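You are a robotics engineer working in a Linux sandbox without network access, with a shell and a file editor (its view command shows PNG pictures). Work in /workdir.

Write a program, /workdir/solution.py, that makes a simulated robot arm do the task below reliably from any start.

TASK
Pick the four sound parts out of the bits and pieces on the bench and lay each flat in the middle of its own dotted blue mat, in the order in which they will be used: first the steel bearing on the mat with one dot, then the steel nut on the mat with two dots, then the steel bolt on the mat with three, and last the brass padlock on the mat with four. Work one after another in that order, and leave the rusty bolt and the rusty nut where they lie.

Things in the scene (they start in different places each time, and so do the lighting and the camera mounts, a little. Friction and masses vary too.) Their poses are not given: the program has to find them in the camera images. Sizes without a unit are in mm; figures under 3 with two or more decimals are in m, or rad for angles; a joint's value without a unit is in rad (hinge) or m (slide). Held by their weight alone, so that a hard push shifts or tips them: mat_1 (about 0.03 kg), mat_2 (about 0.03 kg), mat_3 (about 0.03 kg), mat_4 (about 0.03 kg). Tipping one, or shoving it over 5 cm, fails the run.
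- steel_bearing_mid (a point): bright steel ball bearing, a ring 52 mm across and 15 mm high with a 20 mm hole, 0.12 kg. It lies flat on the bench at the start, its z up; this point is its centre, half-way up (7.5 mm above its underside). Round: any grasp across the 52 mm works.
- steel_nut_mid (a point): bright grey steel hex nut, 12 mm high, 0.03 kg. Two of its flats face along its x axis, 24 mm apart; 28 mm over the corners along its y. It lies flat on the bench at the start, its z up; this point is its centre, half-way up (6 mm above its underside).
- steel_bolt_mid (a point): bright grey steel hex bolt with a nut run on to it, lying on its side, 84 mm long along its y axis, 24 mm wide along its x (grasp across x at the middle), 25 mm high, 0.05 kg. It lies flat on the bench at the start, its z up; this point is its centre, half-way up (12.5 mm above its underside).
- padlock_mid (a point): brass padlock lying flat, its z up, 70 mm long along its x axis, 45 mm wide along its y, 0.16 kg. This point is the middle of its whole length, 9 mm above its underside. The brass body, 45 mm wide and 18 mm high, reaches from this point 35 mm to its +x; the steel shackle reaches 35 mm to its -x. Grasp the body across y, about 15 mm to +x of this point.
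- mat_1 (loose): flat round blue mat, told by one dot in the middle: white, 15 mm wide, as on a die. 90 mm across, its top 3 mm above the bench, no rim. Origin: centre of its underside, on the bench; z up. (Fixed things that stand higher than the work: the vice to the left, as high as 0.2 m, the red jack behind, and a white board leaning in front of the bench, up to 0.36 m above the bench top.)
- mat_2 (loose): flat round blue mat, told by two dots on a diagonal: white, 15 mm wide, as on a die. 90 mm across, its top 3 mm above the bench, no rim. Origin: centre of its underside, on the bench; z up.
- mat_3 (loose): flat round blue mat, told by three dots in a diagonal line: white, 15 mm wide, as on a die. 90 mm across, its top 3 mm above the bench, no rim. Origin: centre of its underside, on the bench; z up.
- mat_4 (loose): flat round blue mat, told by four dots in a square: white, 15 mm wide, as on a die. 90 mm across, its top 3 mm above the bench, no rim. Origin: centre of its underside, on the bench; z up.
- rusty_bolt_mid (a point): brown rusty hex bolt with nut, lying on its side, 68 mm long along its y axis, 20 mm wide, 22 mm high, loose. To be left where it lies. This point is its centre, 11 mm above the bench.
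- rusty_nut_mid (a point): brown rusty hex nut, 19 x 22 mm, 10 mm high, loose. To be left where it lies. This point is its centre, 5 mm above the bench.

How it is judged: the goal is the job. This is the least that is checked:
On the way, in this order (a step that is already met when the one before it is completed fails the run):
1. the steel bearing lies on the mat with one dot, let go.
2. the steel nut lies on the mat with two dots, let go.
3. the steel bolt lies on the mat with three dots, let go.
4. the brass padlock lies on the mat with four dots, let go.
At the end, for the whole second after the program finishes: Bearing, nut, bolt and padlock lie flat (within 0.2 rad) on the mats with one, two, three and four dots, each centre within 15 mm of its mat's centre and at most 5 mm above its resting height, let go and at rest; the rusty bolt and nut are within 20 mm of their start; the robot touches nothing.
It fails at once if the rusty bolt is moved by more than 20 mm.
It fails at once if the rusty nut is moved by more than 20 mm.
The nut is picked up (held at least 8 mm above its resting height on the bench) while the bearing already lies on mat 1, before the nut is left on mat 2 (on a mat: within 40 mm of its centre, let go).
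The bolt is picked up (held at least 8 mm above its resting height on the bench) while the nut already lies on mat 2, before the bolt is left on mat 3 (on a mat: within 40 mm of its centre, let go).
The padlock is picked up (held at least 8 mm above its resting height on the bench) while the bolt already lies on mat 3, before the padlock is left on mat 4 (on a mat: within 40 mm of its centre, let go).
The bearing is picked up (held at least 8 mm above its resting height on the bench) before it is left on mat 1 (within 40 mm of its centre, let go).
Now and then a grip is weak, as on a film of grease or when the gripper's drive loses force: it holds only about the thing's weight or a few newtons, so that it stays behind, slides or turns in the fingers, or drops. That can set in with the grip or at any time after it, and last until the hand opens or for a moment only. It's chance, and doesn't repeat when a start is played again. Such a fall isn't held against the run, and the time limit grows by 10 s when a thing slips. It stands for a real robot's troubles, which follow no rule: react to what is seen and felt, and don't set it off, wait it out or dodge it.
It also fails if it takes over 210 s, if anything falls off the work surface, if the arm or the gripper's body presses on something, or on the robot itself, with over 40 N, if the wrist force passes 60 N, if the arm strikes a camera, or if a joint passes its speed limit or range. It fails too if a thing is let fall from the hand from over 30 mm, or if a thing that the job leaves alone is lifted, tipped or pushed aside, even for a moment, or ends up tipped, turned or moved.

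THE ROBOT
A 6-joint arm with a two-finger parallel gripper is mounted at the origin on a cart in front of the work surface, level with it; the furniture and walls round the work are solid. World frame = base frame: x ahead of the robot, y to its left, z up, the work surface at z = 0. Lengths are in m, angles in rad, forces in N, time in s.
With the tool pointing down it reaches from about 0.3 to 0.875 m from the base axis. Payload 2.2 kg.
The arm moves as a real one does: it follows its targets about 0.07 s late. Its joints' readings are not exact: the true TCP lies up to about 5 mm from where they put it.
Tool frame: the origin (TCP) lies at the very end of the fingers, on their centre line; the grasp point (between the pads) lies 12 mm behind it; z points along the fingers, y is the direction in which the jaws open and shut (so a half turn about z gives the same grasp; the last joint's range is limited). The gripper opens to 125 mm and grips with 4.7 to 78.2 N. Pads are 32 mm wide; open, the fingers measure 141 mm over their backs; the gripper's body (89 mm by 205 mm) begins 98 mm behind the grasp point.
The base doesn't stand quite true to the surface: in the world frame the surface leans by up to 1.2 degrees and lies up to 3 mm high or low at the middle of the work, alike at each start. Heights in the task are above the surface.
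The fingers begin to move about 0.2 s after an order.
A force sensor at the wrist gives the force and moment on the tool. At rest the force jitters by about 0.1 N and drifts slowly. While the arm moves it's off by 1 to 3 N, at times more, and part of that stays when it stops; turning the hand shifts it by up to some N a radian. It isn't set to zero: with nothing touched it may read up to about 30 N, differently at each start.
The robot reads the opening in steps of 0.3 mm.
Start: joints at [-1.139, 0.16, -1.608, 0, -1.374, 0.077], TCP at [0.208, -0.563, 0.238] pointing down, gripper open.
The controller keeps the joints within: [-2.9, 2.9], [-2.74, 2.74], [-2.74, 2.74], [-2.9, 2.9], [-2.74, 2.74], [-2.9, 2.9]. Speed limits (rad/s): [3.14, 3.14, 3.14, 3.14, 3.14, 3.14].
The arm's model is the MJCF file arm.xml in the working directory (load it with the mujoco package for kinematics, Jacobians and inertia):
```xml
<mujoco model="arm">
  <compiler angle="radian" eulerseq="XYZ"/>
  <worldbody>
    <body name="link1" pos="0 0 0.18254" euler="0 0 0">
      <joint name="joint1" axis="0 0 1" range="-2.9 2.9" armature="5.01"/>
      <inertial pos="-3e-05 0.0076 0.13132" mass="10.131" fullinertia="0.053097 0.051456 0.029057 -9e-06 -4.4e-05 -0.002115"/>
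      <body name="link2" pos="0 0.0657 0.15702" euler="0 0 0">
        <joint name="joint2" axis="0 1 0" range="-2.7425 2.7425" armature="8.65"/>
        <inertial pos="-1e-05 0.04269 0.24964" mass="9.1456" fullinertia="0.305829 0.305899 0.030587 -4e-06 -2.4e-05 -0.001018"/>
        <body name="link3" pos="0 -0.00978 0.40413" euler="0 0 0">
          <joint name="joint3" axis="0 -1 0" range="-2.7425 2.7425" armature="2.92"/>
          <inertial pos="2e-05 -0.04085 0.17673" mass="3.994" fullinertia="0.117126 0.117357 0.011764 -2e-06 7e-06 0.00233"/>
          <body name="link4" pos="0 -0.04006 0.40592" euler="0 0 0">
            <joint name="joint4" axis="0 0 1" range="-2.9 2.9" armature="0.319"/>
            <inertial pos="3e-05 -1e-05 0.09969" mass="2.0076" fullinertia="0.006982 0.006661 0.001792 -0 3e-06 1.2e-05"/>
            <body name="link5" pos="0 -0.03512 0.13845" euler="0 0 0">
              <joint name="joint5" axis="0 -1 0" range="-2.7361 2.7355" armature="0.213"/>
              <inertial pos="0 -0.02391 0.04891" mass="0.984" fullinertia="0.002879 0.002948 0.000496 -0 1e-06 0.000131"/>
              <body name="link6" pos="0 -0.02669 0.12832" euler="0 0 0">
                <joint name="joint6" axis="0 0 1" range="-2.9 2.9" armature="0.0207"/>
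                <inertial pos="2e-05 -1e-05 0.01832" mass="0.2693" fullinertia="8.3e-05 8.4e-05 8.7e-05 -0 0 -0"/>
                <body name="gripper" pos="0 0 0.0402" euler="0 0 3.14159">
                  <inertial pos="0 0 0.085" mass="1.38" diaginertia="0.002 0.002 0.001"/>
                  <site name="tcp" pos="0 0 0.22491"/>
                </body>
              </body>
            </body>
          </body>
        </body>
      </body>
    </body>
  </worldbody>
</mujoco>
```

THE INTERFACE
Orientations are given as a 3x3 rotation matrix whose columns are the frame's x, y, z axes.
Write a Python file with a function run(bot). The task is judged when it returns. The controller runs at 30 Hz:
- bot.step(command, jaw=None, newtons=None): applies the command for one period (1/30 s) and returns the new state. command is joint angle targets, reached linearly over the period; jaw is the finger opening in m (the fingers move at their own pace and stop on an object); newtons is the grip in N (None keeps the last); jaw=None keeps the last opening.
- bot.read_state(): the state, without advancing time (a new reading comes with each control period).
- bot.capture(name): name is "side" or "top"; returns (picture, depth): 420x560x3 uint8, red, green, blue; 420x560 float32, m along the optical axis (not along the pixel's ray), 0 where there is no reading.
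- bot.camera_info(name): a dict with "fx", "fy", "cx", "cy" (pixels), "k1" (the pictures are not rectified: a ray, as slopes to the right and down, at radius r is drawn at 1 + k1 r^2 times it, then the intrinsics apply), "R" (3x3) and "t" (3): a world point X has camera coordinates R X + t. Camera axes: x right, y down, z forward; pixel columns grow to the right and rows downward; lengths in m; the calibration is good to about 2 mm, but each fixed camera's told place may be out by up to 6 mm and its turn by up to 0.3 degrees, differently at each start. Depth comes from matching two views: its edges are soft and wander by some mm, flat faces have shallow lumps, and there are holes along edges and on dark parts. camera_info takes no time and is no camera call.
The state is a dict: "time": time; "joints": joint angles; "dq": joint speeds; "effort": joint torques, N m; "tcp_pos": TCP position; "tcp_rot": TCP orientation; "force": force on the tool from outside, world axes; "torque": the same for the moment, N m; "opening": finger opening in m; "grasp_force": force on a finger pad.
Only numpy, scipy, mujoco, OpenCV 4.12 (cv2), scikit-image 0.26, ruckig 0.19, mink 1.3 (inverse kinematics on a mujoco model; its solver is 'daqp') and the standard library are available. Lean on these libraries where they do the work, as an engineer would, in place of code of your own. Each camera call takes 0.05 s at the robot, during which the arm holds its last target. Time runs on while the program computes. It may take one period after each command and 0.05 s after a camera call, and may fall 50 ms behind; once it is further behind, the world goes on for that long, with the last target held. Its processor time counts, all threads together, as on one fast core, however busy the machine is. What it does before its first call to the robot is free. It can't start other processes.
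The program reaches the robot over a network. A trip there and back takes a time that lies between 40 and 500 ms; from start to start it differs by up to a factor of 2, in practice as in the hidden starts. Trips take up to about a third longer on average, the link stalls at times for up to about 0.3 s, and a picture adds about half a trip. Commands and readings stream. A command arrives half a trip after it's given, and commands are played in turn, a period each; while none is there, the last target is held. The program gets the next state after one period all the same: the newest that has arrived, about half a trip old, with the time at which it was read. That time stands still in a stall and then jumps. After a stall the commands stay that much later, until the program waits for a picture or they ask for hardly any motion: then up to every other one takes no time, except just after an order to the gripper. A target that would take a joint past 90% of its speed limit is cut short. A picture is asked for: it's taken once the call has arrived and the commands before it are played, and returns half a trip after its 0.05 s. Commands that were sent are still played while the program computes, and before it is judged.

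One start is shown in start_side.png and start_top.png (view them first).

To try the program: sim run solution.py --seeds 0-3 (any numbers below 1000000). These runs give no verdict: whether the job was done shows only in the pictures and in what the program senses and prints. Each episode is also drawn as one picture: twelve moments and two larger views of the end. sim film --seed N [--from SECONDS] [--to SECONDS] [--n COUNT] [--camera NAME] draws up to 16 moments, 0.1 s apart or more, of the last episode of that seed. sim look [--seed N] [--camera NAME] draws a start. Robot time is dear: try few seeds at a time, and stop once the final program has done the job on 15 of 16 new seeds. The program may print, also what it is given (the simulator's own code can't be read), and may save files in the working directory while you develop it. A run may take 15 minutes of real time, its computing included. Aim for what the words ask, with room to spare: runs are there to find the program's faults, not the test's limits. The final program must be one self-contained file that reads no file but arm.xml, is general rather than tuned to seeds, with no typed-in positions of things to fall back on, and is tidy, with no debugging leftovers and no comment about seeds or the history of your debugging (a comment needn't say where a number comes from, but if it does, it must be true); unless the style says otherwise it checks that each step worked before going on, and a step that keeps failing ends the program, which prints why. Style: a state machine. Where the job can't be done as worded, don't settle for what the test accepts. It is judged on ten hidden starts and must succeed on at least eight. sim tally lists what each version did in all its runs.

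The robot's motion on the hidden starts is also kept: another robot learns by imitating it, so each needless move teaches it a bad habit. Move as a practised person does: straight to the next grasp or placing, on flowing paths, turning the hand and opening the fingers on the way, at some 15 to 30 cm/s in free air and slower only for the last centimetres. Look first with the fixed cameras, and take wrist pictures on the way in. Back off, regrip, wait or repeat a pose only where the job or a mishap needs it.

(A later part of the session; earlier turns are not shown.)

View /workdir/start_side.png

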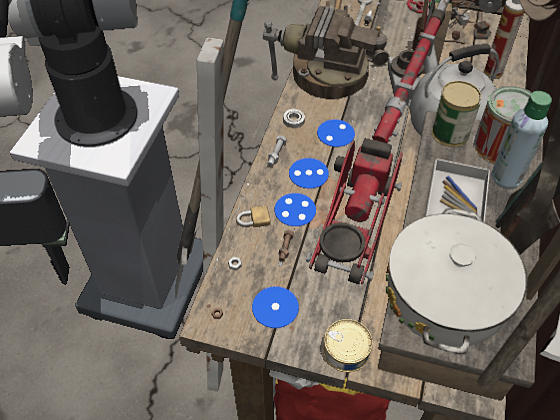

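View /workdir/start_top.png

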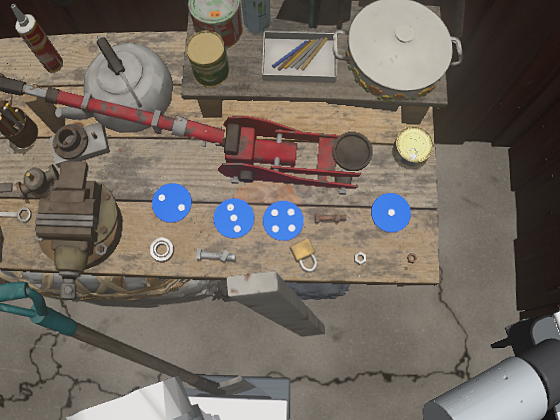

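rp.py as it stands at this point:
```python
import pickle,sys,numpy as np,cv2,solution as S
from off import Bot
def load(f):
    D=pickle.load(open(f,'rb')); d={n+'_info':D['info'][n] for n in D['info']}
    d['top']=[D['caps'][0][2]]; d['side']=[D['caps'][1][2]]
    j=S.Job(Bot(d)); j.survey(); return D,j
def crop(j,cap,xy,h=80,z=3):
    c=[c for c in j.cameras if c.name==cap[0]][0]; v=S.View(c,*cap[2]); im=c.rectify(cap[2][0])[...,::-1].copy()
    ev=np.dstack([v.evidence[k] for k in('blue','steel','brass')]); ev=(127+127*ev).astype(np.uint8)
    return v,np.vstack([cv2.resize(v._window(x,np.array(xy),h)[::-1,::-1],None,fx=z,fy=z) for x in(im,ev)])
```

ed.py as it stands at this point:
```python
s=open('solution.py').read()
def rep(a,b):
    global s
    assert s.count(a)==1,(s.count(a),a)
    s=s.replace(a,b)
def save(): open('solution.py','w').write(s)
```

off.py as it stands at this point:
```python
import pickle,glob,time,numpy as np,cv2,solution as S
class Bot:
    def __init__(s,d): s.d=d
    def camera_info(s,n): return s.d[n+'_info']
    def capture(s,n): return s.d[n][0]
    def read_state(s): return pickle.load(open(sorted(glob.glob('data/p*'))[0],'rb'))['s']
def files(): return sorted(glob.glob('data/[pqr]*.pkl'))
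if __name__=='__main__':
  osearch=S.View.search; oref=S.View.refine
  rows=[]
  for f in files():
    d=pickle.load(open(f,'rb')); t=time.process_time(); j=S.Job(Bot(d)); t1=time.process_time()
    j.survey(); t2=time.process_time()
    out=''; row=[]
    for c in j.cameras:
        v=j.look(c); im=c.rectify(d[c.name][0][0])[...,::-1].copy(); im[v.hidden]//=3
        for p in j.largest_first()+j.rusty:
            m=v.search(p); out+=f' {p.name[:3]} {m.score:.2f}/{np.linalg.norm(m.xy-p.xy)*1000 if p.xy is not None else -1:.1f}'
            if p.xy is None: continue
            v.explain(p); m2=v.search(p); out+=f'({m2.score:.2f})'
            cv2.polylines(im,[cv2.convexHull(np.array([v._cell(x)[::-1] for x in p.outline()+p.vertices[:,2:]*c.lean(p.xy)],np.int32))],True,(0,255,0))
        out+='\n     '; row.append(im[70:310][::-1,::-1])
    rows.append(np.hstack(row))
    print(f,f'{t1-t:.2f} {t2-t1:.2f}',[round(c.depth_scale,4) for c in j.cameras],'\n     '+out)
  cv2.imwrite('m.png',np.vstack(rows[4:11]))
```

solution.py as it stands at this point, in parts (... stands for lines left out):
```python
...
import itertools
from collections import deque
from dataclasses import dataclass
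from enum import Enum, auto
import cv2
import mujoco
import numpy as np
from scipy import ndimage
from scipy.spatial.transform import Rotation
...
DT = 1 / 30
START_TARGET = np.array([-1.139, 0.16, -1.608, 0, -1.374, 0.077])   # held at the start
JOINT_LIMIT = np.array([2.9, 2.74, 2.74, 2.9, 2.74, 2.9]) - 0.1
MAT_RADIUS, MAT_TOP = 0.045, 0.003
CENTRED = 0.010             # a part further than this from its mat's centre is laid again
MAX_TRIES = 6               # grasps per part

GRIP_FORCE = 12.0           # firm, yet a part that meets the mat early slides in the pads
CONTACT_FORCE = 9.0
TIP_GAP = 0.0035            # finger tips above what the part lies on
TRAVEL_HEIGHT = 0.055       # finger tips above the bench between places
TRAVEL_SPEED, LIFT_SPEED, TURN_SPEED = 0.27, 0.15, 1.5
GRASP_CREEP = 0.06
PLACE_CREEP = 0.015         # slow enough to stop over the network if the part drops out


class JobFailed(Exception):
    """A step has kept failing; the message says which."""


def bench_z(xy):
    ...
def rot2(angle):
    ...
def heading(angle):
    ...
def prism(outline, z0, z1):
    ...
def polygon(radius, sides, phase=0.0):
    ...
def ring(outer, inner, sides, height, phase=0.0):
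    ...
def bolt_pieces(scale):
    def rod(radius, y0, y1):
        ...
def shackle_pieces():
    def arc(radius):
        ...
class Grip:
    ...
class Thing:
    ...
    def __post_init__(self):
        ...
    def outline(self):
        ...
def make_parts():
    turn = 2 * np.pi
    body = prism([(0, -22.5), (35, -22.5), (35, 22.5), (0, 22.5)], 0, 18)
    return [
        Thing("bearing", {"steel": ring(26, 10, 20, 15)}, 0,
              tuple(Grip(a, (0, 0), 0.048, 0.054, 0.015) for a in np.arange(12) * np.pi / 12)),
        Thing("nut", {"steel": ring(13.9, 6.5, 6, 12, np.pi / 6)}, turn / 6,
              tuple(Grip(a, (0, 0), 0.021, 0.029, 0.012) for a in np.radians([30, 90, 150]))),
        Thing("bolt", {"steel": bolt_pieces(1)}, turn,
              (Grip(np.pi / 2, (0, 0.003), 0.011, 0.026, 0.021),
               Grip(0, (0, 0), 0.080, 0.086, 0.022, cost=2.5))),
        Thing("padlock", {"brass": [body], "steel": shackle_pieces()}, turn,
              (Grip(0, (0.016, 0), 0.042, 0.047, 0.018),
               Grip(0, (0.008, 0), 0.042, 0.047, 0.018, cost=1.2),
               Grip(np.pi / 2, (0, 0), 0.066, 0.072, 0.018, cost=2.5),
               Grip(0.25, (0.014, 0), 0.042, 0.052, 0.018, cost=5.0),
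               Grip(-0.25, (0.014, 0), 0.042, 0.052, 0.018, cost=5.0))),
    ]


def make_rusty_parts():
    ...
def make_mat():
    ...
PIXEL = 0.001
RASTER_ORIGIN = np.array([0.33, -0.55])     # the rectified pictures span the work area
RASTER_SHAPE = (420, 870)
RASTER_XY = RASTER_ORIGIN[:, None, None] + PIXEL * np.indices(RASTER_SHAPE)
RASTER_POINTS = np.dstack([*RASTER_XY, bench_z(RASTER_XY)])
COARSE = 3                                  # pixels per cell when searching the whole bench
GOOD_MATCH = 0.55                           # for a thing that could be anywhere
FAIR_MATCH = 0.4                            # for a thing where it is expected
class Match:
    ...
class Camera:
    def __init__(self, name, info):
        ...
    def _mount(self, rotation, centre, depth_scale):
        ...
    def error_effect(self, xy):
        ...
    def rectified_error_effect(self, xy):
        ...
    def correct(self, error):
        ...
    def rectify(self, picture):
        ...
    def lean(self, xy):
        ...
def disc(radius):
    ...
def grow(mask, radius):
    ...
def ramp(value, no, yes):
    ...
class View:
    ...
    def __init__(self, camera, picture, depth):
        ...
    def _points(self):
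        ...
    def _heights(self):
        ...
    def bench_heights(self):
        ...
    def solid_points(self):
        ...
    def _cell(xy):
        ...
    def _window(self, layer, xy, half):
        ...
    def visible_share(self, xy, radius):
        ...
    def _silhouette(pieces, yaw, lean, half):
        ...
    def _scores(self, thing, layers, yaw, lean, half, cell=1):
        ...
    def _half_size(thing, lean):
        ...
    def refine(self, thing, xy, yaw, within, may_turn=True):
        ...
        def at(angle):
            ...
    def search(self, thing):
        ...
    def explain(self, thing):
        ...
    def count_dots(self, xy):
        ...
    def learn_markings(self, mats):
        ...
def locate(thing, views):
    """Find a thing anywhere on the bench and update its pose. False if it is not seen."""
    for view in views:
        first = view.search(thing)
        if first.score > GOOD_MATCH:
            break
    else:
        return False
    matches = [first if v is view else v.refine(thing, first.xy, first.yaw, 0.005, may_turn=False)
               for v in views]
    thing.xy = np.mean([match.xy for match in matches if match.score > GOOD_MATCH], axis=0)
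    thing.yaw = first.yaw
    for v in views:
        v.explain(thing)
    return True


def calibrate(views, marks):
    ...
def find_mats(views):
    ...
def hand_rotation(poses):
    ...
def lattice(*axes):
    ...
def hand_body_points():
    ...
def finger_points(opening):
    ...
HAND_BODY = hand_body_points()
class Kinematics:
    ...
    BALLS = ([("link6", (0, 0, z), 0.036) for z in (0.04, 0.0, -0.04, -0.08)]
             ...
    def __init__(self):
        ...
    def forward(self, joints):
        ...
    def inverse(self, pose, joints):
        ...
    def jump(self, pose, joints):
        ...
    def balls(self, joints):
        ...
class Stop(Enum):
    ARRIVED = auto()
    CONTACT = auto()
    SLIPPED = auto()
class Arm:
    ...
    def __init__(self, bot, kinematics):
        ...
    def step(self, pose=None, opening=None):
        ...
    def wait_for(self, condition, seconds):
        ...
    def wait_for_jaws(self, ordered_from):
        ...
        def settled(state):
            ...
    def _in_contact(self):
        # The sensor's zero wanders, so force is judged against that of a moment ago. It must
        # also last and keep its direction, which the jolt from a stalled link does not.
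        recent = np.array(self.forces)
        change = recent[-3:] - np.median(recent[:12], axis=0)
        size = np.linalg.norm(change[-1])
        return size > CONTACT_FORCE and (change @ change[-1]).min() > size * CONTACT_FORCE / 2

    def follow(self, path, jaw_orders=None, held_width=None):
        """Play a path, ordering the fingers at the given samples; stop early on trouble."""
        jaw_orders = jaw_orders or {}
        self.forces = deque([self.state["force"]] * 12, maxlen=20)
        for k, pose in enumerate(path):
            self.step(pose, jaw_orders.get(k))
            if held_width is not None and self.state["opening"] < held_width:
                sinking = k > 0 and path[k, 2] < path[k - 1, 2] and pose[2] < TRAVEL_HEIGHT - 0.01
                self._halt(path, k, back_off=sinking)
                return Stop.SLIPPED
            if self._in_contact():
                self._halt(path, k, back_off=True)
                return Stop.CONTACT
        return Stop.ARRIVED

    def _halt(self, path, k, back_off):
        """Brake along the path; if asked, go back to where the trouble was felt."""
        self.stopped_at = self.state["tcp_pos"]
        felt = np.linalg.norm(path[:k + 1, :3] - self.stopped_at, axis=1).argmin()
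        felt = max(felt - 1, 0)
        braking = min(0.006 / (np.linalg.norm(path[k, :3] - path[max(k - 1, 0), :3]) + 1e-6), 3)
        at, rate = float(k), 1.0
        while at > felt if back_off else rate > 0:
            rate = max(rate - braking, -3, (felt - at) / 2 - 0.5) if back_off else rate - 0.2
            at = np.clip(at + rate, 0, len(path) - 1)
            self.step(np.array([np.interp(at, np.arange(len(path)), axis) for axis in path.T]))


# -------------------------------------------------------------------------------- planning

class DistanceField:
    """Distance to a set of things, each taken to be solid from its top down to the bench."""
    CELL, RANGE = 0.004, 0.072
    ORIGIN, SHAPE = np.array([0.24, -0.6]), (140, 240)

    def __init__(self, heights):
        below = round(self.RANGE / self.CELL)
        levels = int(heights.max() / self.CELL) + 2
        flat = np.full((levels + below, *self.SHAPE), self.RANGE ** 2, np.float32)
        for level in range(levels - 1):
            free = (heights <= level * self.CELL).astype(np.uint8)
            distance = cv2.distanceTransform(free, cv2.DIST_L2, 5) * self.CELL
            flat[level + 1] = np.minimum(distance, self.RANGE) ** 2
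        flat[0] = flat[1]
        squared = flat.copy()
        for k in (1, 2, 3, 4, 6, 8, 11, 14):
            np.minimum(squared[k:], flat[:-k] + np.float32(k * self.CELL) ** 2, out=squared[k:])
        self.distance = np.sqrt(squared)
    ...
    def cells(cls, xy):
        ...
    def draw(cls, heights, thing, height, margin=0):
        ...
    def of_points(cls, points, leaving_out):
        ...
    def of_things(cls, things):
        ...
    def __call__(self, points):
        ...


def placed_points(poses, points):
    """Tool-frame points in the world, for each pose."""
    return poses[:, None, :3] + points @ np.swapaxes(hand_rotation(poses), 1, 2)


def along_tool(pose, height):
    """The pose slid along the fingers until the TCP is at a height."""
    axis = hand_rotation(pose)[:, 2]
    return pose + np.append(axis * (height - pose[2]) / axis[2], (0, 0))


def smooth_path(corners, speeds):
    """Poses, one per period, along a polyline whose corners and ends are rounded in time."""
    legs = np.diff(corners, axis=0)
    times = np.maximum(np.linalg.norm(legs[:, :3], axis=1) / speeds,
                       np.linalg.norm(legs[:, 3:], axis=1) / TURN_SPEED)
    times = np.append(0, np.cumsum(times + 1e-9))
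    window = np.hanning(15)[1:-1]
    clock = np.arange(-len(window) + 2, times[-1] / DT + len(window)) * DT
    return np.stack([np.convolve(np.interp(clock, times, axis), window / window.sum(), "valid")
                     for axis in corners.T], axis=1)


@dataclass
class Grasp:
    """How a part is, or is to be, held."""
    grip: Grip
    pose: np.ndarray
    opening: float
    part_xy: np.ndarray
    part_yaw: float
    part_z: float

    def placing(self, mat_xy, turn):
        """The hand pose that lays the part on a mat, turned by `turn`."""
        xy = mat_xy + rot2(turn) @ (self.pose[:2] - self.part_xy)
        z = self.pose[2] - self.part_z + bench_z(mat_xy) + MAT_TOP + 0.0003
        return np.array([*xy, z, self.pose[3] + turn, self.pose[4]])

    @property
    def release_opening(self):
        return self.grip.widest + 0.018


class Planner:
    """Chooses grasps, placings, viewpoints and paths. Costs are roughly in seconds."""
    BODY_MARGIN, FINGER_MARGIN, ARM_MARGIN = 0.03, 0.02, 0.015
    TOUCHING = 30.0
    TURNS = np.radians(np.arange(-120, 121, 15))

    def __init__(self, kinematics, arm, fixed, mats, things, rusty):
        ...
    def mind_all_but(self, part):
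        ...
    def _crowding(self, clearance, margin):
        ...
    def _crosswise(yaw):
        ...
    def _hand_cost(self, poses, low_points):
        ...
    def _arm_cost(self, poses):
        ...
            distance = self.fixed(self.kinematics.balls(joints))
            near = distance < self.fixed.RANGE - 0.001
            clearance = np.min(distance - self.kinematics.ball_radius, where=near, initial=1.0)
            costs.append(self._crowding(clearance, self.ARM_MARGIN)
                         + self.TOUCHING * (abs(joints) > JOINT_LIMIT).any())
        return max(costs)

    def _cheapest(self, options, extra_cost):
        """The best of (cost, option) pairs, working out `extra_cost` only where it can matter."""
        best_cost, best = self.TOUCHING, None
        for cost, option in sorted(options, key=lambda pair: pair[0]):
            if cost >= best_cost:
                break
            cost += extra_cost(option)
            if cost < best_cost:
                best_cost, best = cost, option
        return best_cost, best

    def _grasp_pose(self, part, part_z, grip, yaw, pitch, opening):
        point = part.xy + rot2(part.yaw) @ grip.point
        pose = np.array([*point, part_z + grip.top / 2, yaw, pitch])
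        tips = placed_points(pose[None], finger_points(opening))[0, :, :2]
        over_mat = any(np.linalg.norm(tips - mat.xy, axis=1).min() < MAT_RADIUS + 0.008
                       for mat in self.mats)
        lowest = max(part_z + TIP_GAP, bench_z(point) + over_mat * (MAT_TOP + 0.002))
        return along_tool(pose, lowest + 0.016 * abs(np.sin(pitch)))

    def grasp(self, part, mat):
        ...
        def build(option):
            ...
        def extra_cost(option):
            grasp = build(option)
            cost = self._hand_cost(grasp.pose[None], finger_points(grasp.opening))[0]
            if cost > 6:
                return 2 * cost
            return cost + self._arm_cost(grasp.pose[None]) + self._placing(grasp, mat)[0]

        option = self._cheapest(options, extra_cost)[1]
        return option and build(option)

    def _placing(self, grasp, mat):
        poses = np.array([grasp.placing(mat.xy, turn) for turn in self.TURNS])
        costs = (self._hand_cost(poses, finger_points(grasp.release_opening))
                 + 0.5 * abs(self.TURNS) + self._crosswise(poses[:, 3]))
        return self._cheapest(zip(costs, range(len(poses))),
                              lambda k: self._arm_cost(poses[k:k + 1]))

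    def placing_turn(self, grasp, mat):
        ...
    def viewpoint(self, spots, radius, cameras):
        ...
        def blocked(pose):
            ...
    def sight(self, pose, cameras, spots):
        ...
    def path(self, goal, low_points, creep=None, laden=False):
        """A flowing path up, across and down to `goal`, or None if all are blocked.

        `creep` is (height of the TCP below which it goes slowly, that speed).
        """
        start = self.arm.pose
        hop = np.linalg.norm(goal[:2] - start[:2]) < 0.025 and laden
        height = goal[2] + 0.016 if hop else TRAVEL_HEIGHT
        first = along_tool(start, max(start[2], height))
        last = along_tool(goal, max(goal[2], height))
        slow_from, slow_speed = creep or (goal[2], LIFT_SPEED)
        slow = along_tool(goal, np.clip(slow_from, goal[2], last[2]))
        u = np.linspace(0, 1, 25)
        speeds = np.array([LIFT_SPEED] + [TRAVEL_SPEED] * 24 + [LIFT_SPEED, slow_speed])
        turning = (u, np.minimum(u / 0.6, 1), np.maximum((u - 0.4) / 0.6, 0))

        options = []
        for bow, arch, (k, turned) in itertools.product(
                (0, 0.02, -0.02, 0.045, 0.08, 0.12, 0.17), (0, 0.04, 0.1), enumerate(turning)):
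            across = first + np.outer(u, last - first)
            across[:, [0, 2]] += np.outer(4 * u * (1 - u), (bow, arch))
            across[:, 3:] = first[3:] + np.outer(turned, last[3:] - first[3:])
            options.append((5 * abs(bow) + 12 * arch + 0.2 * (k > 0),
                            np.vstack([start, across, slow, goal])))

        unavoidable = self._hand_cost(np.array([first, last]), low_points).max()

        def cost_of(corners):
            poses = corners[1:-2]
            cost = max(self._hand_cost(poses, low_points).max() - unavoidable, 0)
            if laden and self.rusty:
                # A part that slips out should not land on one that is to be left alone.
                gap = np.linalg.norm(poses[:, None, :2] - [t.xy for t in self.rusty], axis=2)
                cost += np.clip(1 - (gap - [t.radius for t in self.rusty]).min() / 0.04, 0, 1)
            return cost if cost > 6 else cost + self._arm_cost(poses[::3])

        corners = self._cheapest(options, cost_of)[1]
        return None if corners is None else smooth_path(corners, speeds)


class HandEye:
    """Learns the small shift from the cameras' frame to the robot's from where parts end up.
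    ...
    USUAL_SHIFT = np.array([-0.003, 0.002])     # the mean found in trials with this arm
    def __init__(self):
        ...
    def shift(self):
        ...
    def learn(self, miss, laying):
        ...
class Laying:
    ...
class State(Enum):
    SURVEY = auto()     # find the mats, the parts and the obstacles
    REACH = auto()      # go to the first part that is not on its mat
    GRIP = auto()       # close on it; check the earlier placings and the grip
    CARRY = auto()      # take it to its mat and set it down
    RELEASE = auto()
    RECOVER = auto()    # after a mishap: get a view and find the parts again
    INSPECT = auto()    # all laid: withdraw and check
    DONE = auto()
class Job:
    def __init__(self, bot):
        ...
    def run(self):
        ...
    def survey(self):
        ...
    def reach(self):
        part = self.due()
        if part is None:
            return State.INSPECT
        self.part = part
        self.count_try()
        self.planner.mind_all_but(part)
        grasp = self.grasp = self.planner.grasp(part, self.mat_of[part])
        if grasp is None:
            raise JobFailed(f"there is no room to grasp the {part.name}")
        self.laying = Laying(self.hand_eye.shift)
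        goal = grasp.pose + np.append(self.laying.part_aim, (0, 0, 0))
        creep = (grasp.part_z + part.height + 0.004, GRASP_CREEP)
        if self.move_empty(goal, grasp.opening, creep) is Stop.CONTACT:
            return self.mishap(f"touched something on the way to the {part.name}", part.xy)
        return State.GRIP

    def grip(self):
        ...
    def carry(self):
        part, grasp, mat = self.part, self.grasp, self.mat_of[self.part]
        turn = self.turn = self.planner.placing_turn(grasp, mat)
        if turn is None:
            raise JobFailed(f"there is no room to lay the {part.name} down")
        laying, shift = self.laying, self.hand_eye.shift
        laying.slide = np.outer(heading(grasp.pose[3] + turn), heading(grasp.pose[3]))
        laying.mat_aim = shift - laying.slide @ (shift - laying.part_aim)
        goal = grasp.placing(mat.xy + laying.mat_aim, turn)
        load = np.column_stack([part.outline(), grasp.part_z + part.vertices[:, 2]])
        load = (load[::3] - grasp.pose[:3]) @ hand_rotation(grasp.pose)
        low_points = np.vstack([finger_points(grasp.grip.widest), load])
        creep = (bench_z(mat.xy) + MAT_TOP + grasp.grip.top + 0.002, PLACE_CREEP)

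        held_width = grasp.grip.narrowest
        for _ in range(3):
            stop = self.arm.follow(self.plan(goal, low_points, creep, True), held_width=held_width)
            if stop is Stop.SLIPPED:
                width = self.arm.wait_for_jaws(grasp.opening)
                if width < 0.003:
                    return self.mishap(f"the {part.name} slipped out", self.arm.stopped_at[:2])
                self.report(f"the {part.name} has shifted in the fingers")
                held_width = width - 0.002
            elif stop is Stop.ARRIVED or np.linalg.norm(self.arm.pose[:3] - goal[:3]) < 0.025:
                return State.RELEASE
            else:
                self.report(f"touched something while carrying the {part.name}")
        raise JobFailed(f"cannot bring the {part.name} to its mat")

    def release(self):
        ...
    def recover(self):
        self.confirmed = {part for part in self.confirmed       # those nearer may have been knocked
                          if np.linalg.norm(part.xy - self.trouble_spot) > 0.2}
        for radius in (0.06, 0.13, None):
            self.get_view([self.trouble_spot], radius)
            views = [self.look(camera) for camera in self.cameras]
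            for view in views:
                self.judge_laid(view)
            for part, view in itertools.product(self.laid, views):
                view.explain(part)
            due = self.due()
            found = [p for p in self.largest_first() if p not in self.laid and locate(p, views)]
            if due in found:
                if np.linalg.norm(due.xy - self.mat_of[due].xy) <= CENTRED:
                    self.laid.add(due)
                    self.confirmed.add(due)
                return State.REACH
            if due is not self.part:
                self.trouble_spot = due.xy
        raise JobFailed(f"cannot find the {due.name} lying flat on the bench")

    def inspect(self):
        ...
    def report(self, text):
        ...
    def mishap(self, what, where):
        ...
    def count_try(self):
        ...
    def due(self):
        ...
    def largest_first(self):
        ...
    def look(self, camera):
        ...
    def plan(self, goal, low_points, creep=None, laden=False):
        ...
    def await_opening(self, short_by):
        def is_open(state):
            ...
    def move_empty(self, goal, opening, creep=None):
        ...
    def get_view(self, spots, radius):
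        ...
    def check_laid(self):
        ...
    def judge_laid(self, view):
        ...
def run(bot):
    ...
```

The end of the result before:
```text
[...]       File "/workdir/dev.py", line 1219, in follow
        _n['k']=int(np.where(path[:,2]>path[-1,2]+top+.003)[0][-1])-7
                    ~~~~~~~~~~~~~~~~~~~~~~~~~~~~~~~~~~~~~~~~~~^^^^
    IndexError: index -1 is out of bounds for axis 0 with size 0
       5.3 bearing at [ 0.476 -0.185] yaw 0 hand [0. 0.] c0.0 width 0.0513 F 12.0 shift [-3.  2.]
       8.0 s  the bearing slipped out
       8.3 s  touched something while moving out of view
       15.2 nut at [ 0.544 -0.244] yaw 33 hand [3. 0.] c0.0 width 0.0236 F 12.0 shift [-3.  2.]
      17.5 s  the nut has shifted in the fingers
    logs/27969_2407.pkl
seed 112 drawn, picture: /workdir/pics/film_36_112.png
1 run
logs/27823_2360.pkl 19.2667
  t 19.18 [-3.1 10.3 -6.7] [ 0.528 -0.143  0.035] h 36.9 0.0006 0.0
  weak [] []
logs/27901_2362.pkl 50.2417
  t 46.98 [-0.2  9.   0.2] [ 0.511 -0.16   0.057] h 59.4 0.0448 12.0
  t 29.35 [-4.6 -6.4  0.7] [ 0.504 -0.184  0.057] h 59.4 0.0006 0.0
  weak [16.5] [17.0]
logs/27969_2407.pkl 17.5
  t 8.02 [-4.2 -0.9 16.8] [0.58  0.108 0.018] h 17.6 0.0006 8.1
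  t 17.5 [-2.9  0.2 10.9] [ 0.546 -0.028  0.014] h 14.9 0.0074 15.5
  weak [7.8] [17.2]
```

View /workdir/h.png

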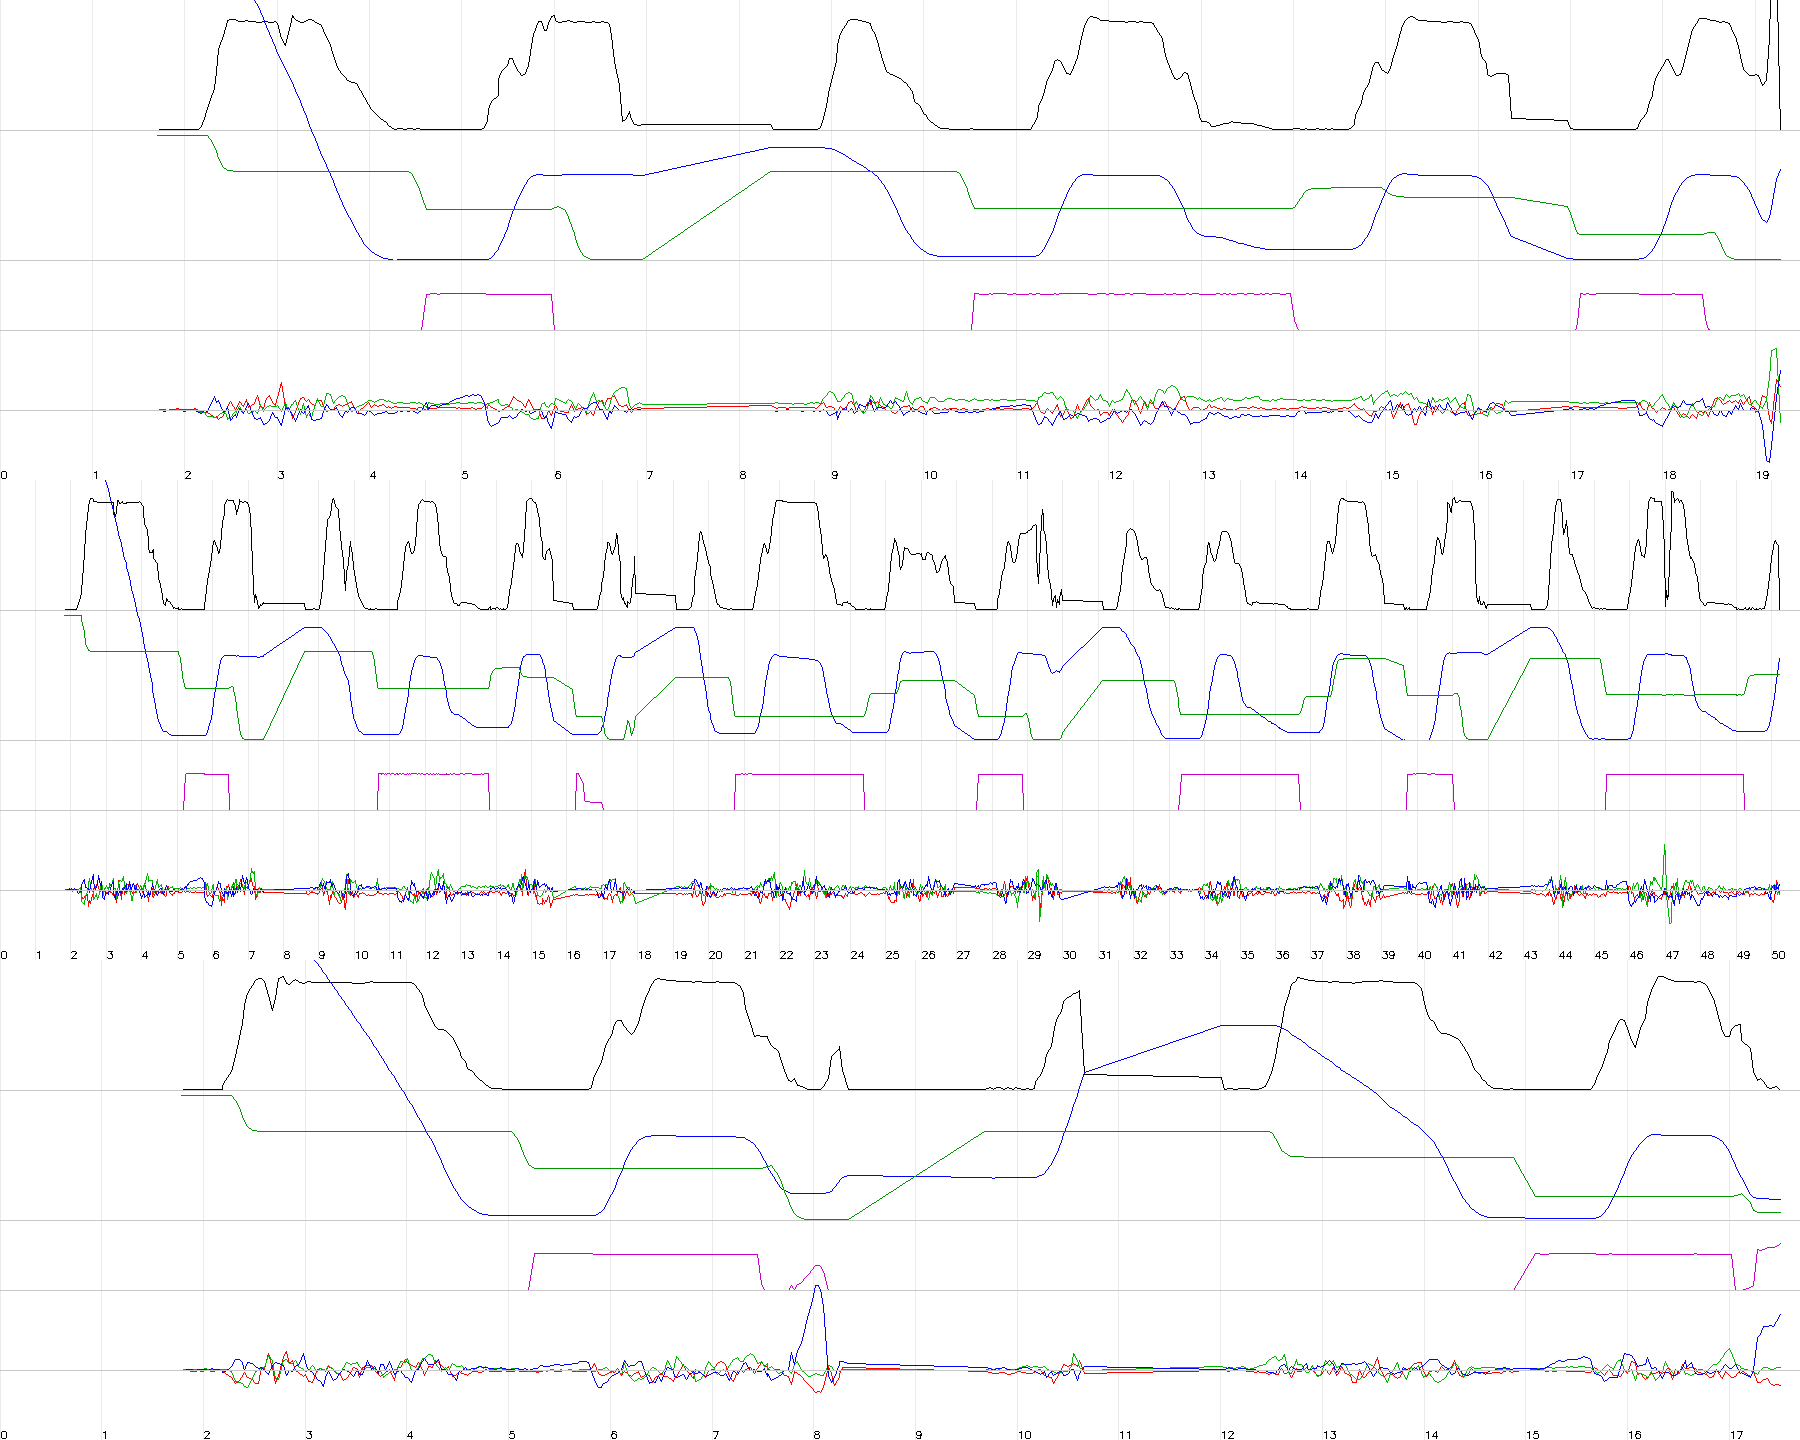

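```bash
cd /workdir; python - <<'E'
from rp import *
D,j=load('logs/27823_2360.pkl'); p=j.parts[1]
vs=[crop(j,c,(.53,-.13),110,3) for c in D['caps'][-2:]]; cv2.imwrite('m.png',np.hstack([v[1] for v in vs]))
print([m.xy for m in j.mat_of.values()]); print([v[0].search(p) for v in vs])
E
```

View /workdir/m.png

```text
[array([ 0.53765035, -0.03790489]), array([ 0.54173987, -0.14309759]), array([ 0.56442085, -0.38176296]), array([0.58355781, 0.10805539])]
[Match(score=0.4080186188220978, xy=array([0.696, 0.278]), yaw=np.float64(0.10471975511965978)), Match(score=0.616068959236145, xy=array([ 0.502, -0.216]), yaw=np.float64(0.593411945678072))]
```

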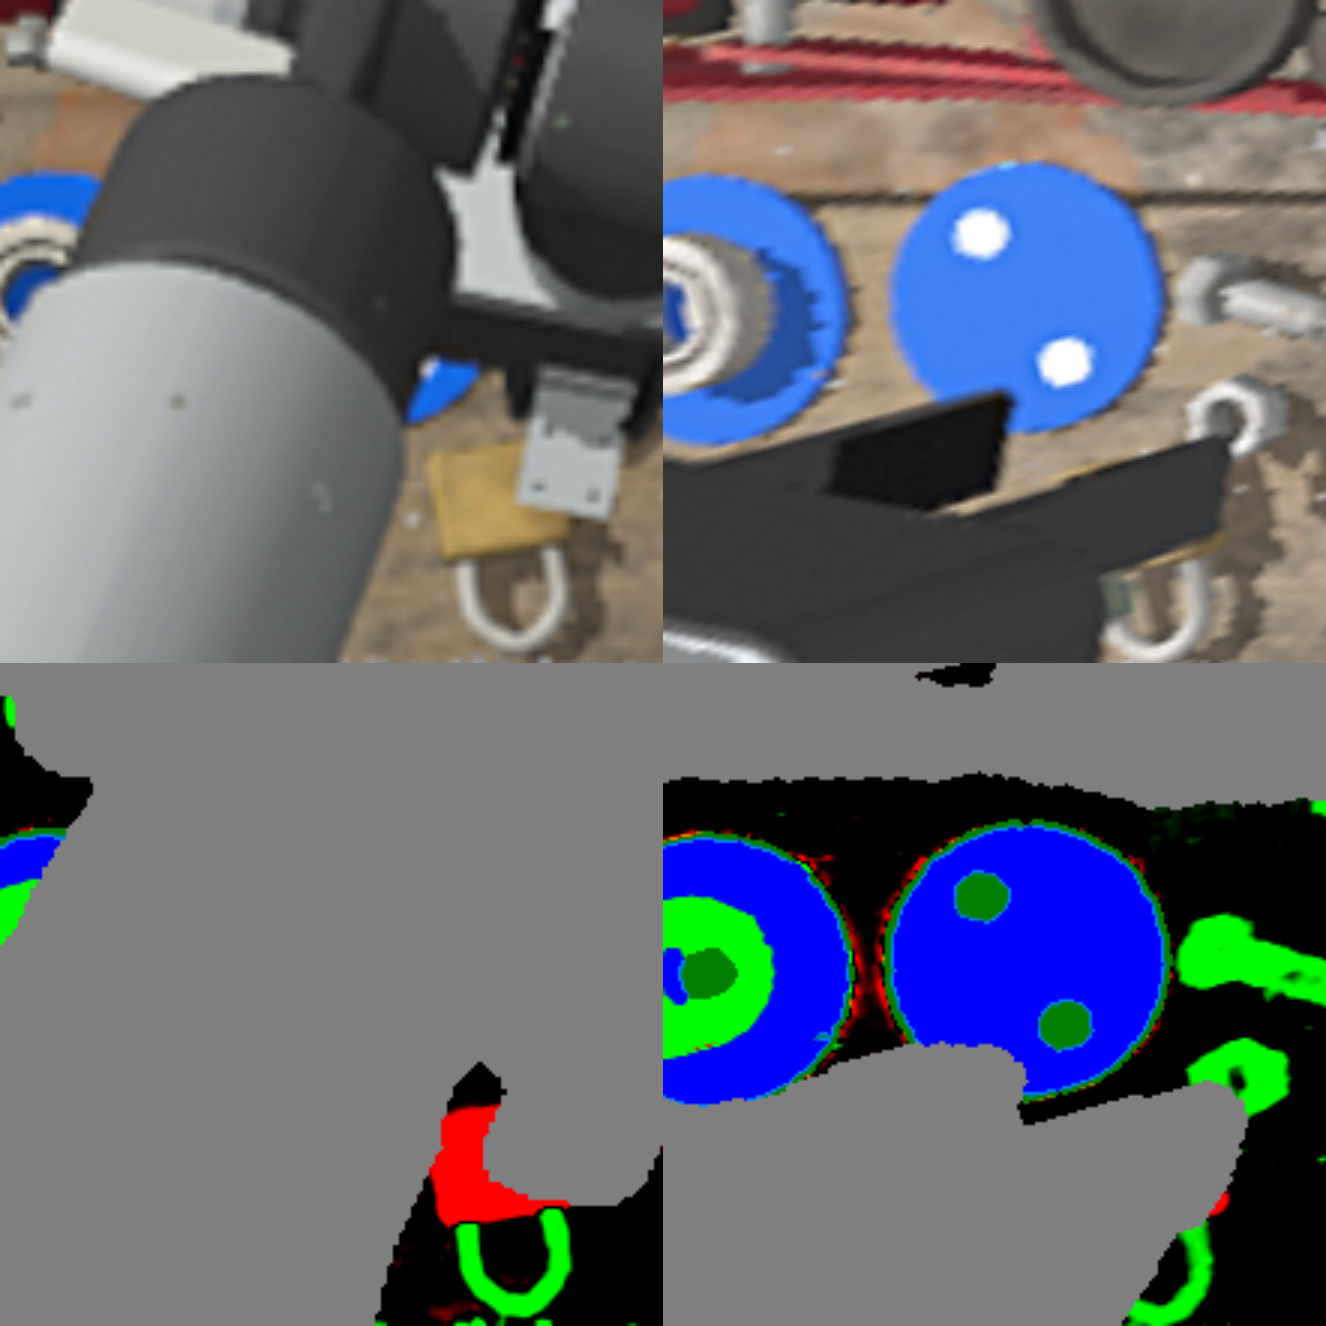

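```bash
cd /workdir; python - <<'E'
from ed import *
import ed
def between(a,b,new):
    i=ed.s.index(a); k=ed.s.index(b,i); ed.s=ed.s[:i]+new+ed.s[k:]
between("    def follow(self","# -------------------------------------------------------------------------------- planning",'''    def follow(self, path, jaw_orders=None, held_width=None):
        """Play a path, ordering the fingers at the given samples; stop early on trouble."""
        jaw_orders = jaw_orders or {}
        self.forces = deque([self.state["force"]] * 12, maxlen=20)
        for k, pose in enumerate(path):
            self.step(pose, jaw_orders.get(k))
            if held_width is not None and self.state["opening"] < held_width:
                # Empty fingers that go on sinking would press on the fallen part.
                self._halt(path, k, lambda at, felt: at > felt and path[at, 2] < 0.035
                           and path[at, 2] <= path[at - 1, 2])
                return Stop.SLIPPED
            if self._in_contact():
                self._halt(path, k, lambda at, felt: at > felt)
                return Stop.CONTACT
        return Stop.ARRIVED

    def _halt(self, path, k, go_back):
        """Brake, retrace the path while `go_back(sample, sample felt)`, and come to rest."""
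        self.stopped_at = self.state["tcp_pos"]
        felt = np.linalg.norm(path[:k + 1, :3] - self.stopped_at, axis=1).argmin()
        samples = np.arange(len(path))
        strides = np.linalg.norm(np.gradient(path[:, :3], axis=0), axis=1) + 1e-6

        def move_to(at):
            self.step(np.array([np.interp(at, samples, axis) for axis in path.T]))

        at = float(k)
        periods = int(strides[k] / 0.002)
        for period in range(periods):
            at = min(at + (periods - period) / (periods + 1), len(path) - 1)
            move_to(at)
        stride = 0.0
        while go_back(int(np.ceil(at)), max(felt - 2, 0)):
            stride = min(stride + 0.002, 0.004)
            at = max(at - min(stride / strides[round(at)], 4), 0)
            move_to(at)
        for _ in range(6):
            self.step()
        self.wait_for(lambda state: np.linalg.norm(state["tcp_pos"] - self.pose[:3]) < 0.002
                      and abs(state["dq"]).max() < 0.03, 1.5)


''')
between("    def _cheapest(self","    def _grasp_pose",'''    def _cheapest(self, options, *further_costs):
        """The best of (cost, option) pairs; further costs are added only while they can matter."""
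        best_cost, best = self.TOUCHING, None
        for cost, option in sorted(options, key=lambda pair: pair[0]):
            for further_cost in further_costs:
                if cost < best_cost:
                    cost += further_cost(option)
            if cost < best_cost:
                best_cost, best = cost, option
        return best_cost, best

''')
between("    def _grasp_pose","    def _placing(self",'''    def _grasp_poses(self, part, part_z, grip, opening):
        """The hand poses for one grip: either way round, upright or leaning."""
        point = part.xy + rot2(part.yaw) @ grip.point
        yaw = (part.yaw + grip.pad_angle) % np.pi
        poses = np.array([(*point, part_z + grip.top / 2, a, pitch) for a in (yaw - np.pi, yaw)
                          for pitch in np.radians([0, -8, 8, -16, 16])])
        tips = placed_points(poses[:1], finger_points(opening))[0, :, :2]
        over_mat = any(np.linalg.norm(tips - mat.xy, axis=1).min() < MAT_RADIUS + 0.008
                       for mat in self.mats)
        lowest = max(part_z + TIP_GAP, bench_z(point) + over_mat * (MAT_TOP + 0.002))
        return along_tool(poses, lowest + 0.016 * abs(np.sin(poses[:, 4])))

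    def grasp(self, part, mat):
        """The best grasp for taking a part to its mat, or None."""
        on_mat = any(np.linalg.norm(part.xy - m.xy) < MAT_RADIUS for m in self.mats)
        part_z = bench_z(part.xy) + on_mat * MAT_TOP
        options = []
        for grip, (room, room_cost) in itertools.product(part.grips, self.ROOM_IN_JAWS):
            opening = grip.widest + room
            poses = self._grasp_poses(part, part_z, grip, opening)
            crowding = self._hand_cost(poses, finger_points(opening))
            costs = (grip.cost + room_cost + crowding + 8 * abs(poses[:, 4])
                     + 0.4 * abs(poses[:, 3] - self.arm.pose[3]) + self._crosswise(poses[:, 3]))
            tight = (room_cost + crowding) > 3
            options += [(cost, Grasp(grip, pose, opening, careful, part.xy, part.yaw, part_z))
                        for cost, pose, careful in zip(costs, poses, tight)]
        return self._cheapest(options, lambda grasp: self._arm_cost(grasp.pose[None]),
                              lambda grasp: self._placing(grasp, mat)[0])[1]

''')
rep('''    TOUCHING = 30.0
''','''    TOUCHING = 30.0
    ROOM_IN_JAWS = ((0.032, 0.0), (0.022, 0.8), (0.012, 3.5))      # (opening to spare, cost)
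''')
rep('''    opening: float
    part_xy''','''    opening: float
    tight: bool             # little room round the fingers
    part_xy''')
rep('''def along_tool(pose, height):
    """The pose slid along the fingers until the TCP is at a height."""
    axis = hand_rotation(pose)[:, 2]
    return pose + np.append(axis * (height - pose[2]) / axis[2], (0, 0))
''','''def along_tool(poses, height):
    """Poses slid along the fingers until the TCP is at a height."""
    axis, slid = hand_rotation(poses)[..., 2], poses.copy()
    slid[..., :3] += axis * np.asarray((height - poses[..., 2]) / axis[..., 2])[..., None]
    return slid
''')
rep("            return cost if cost > 6 else cost + self._arm_cost(poses[::3])\n","            return cost\n")
rep("self._cheapest(options, cost_of)[1]","self._cheapest(options, cost_of, lambda c: self._arm_cost(c[1:-2:3]))[1]")
rep('''              tuple(Grip(a, (0, 0), 0.021, 0.029, 0.012) for a in np.radians([30, 90, 150]))),''',
'''              tuple(Grip(a, along * heading(a), 0.021, 0.029, 0.012, cost + 400 * abs(along))
                    for a, cost in zip(np.arange(6) * np.pi / 6, itertools.cycle((3.0, 0.0)))
                    for along in (0, -0.007, 0.007))),''')
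rep('''               Grip(0, (0, 0), 0.080, 0.086, 0.022, cost=2.5))),''','''               Grip(0, (0, 0), 0.080, 0.086, 0.022, cost=2.5),
               Grip(np.pi / 2, (0, 0.02), 0.011, 0.026, 0.021, cost=5.0),
               Grip(np.pi / 2, (0, -0.016), 0.011, 0.026, 0.021, cost=5.0))),''')
rep('''        creep = (grasp.part_z + part.height + 0.004, GRASP_CREEP)
''','''        creep = ((grasp.part_z + 0.03, FEELING_SPEED) if grasp.tight
                 else (grasp.part_z + part.height + 0.004, CLOSE_SPEED))
''')
rep('''GRASP_CREEP = 0.06
PLACE_CREEP = 0.015         # slow enough to stop over the network if the part drops out
''','''CLOSE_SPEED = 0.06          # with the fingers round a part
FEELING_SPEED = 0.015       # slow enough to stop on a touch in spite of the network's delay
''')
rep("PLACE_CREEP)","FEELING_SPEED)")
rep('''            for part, view in itertools.product(self.laid, views):
                view.explain(part)
            due = self.due()
            found = [p for p in self.largest_first() if p not in self.laid and locate(p, views)]
            if due in found:
''','''            due = self.due()
            for part in self.largest_first():
                if part is not due and (part in self.laid or not locate(part, views)):
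                    for view in views:
                        view.explain(part)
            if locate(due, views):
''')
rep('''    thing.yaw = first.yaw
''','''    thing.yaw = first.yaw
''')
save()
E
cat > drop_t.py <<'E'
from off import *
rng=np.random.default_rng(0); n=bad=tight=0; T=[]
for f in files()[::3]:
    j=S.Job(Bot(pickle.load(open(f,'rb')))); j.survey(); P=j.planner
    for p in j.parts:
        P.mind_all_but(p); a=p.xy.copy(); m=j.mat_of[p]
        for _ in range(15):
            p.xy=a+(m.xy-a)*rng.random()+rng.normal(0,.015,2); p.yaw=rng.uniform(0,6.28)
            pts=np.c_[p.outline(),np.full(len(p.vertices),.005)]
            if min(P.loose(pts).min(),P.fixed(pts).min())<.001: continue
            j.arm.pose=np.array([.53,p.xy[1],.075,0,0]); t=time.process_time(); g=P.grasp(p,m); T.append(time.process_time()-t); n+=1
            if g is None: bad+=1; print('none',p.name,p.xy.round(3)); continue
            tight+=g.tight
            if P.path(g.pose,S.finger_points(g.opening)) is None: print('nopath',p.name,p.xy)
        p.xy=m.xy
print(n,bad,tight,np.mean(T),max(T))
E
OMP_NUM_THREADS=1 python drop_t.py
for i in 0 1 2 3; do OMP_NUM_THREADS=1 python plan_t.py $i > pl$i.txt 2>&1 & done; wait;  grep -h -e NO -e Error pl?.txt;  grep -hE 'body ( .|1[0-6])|fing +[0-9]/|/ [0-9] arm|arm [ -2]|cpu.* (0\.[5-9]|1\.)' pl?.txt
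python - <<'E'
from rp import *
D,j=load('logs/27901_2362.pkl'); p=j.parts[2]
ims=[crop(j,D['caps'][0],p.xy,55,5)[1][:555],crop(j,D['caps'][1],p.xy,55,5)[1][:555]]
for c in D['caps'][-6:]:
    v,im=crop(j,c,j.mat_of[p].xy,55,5)
    if v.visible_share(j.mat_of[p].xy,.05)>.8: ims.append(im[:555])
cv2.imwrite('m.png',np.hstack(ims[:4]))
E
```

View /workdir/m.png

```text
280 0 8 0.040253068546428544 0.14803987099999993
padlock [ 0.55 -0.25]   28 g1.2 yaw   28 pit -16 op 0.032 turn    0 | T2.5 body 26 fing  7/24 arm 99 w1.3 | T2.7 body 25 fing 30/32 arm 99 w0.6 | cpu 0.03 0.04 0.02
padlock [ 0.55 -0.24]   24 g1.2 yaw   24 pit  -8 op 0.032 turn    0 | T2.1 body 25 fing  9/27 arm 99 w1.3 | T2.3 body 25 fing 36/50 arm 99 w0.5 | cpu 0.04 0.01 0.01
padlock [ 0.46 -0.  ]   32 g0.0 yaw   32 pit  -8 op 0.022 turn  -30 | T1.5 body 29 fing 57/ 3 arm 99 w0.7 | T2.5 body 26 fing 27/25 arm 99 w0.5 | cpu 0.05 0.01 0.01
nut     [ 0.45 -0.17]  -32 g0.0 yaw   -2 pit   0 op 0.032 turn   15 | T1.9 body 16 fing 59/33 arm 99 w0.8 | T2.3 body 16 fing 42/31 arm 99 w0.6 | cpu 0.09 0.02 0.02
padlock [ 0.56 -0.23]   32 g1.2 yaw   32 pit -16 op 0.012 turn  -15 | T2.5 body 17 fing  4/26 arm 99 w1.5 | T2.5 body 17 fing 28/71 arm 99 w0.3 | cpu 0.03 0.03 0.01
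bolt    [ 0.46 -0.16]  -32 g2.5 yaw  -32 pit   0 op 0.032 turn   15 | T1.7 body 16 fing 52/27 arm 99 w1.3 | T2.5 body 16 fing 51/37 arm 99 w0.5 | cpu 0.03 0.01 0.01
bolt    [ 0.55 -0.23]  -32 g2.5 yaw  -32 pit   0 op 0.022 turn   15 | T1.9 body 31 fing 15/ 5 arm 99 w1.8 | T2.7 body 30 fing 25/33 arm 99 w0.5 | cpu 0.02 0.01 0.02
padlock [ 0.55 -0.25]   32 g5.0 yaw   17 pit -16 op 0.022 turn    0 | T2.1 body 27 fing  4/25 arm 99 w1.8 | T2.4 body 40 fing 28/72 arm 99 w0.5 | cpu 0.05 0.02 0.02
```

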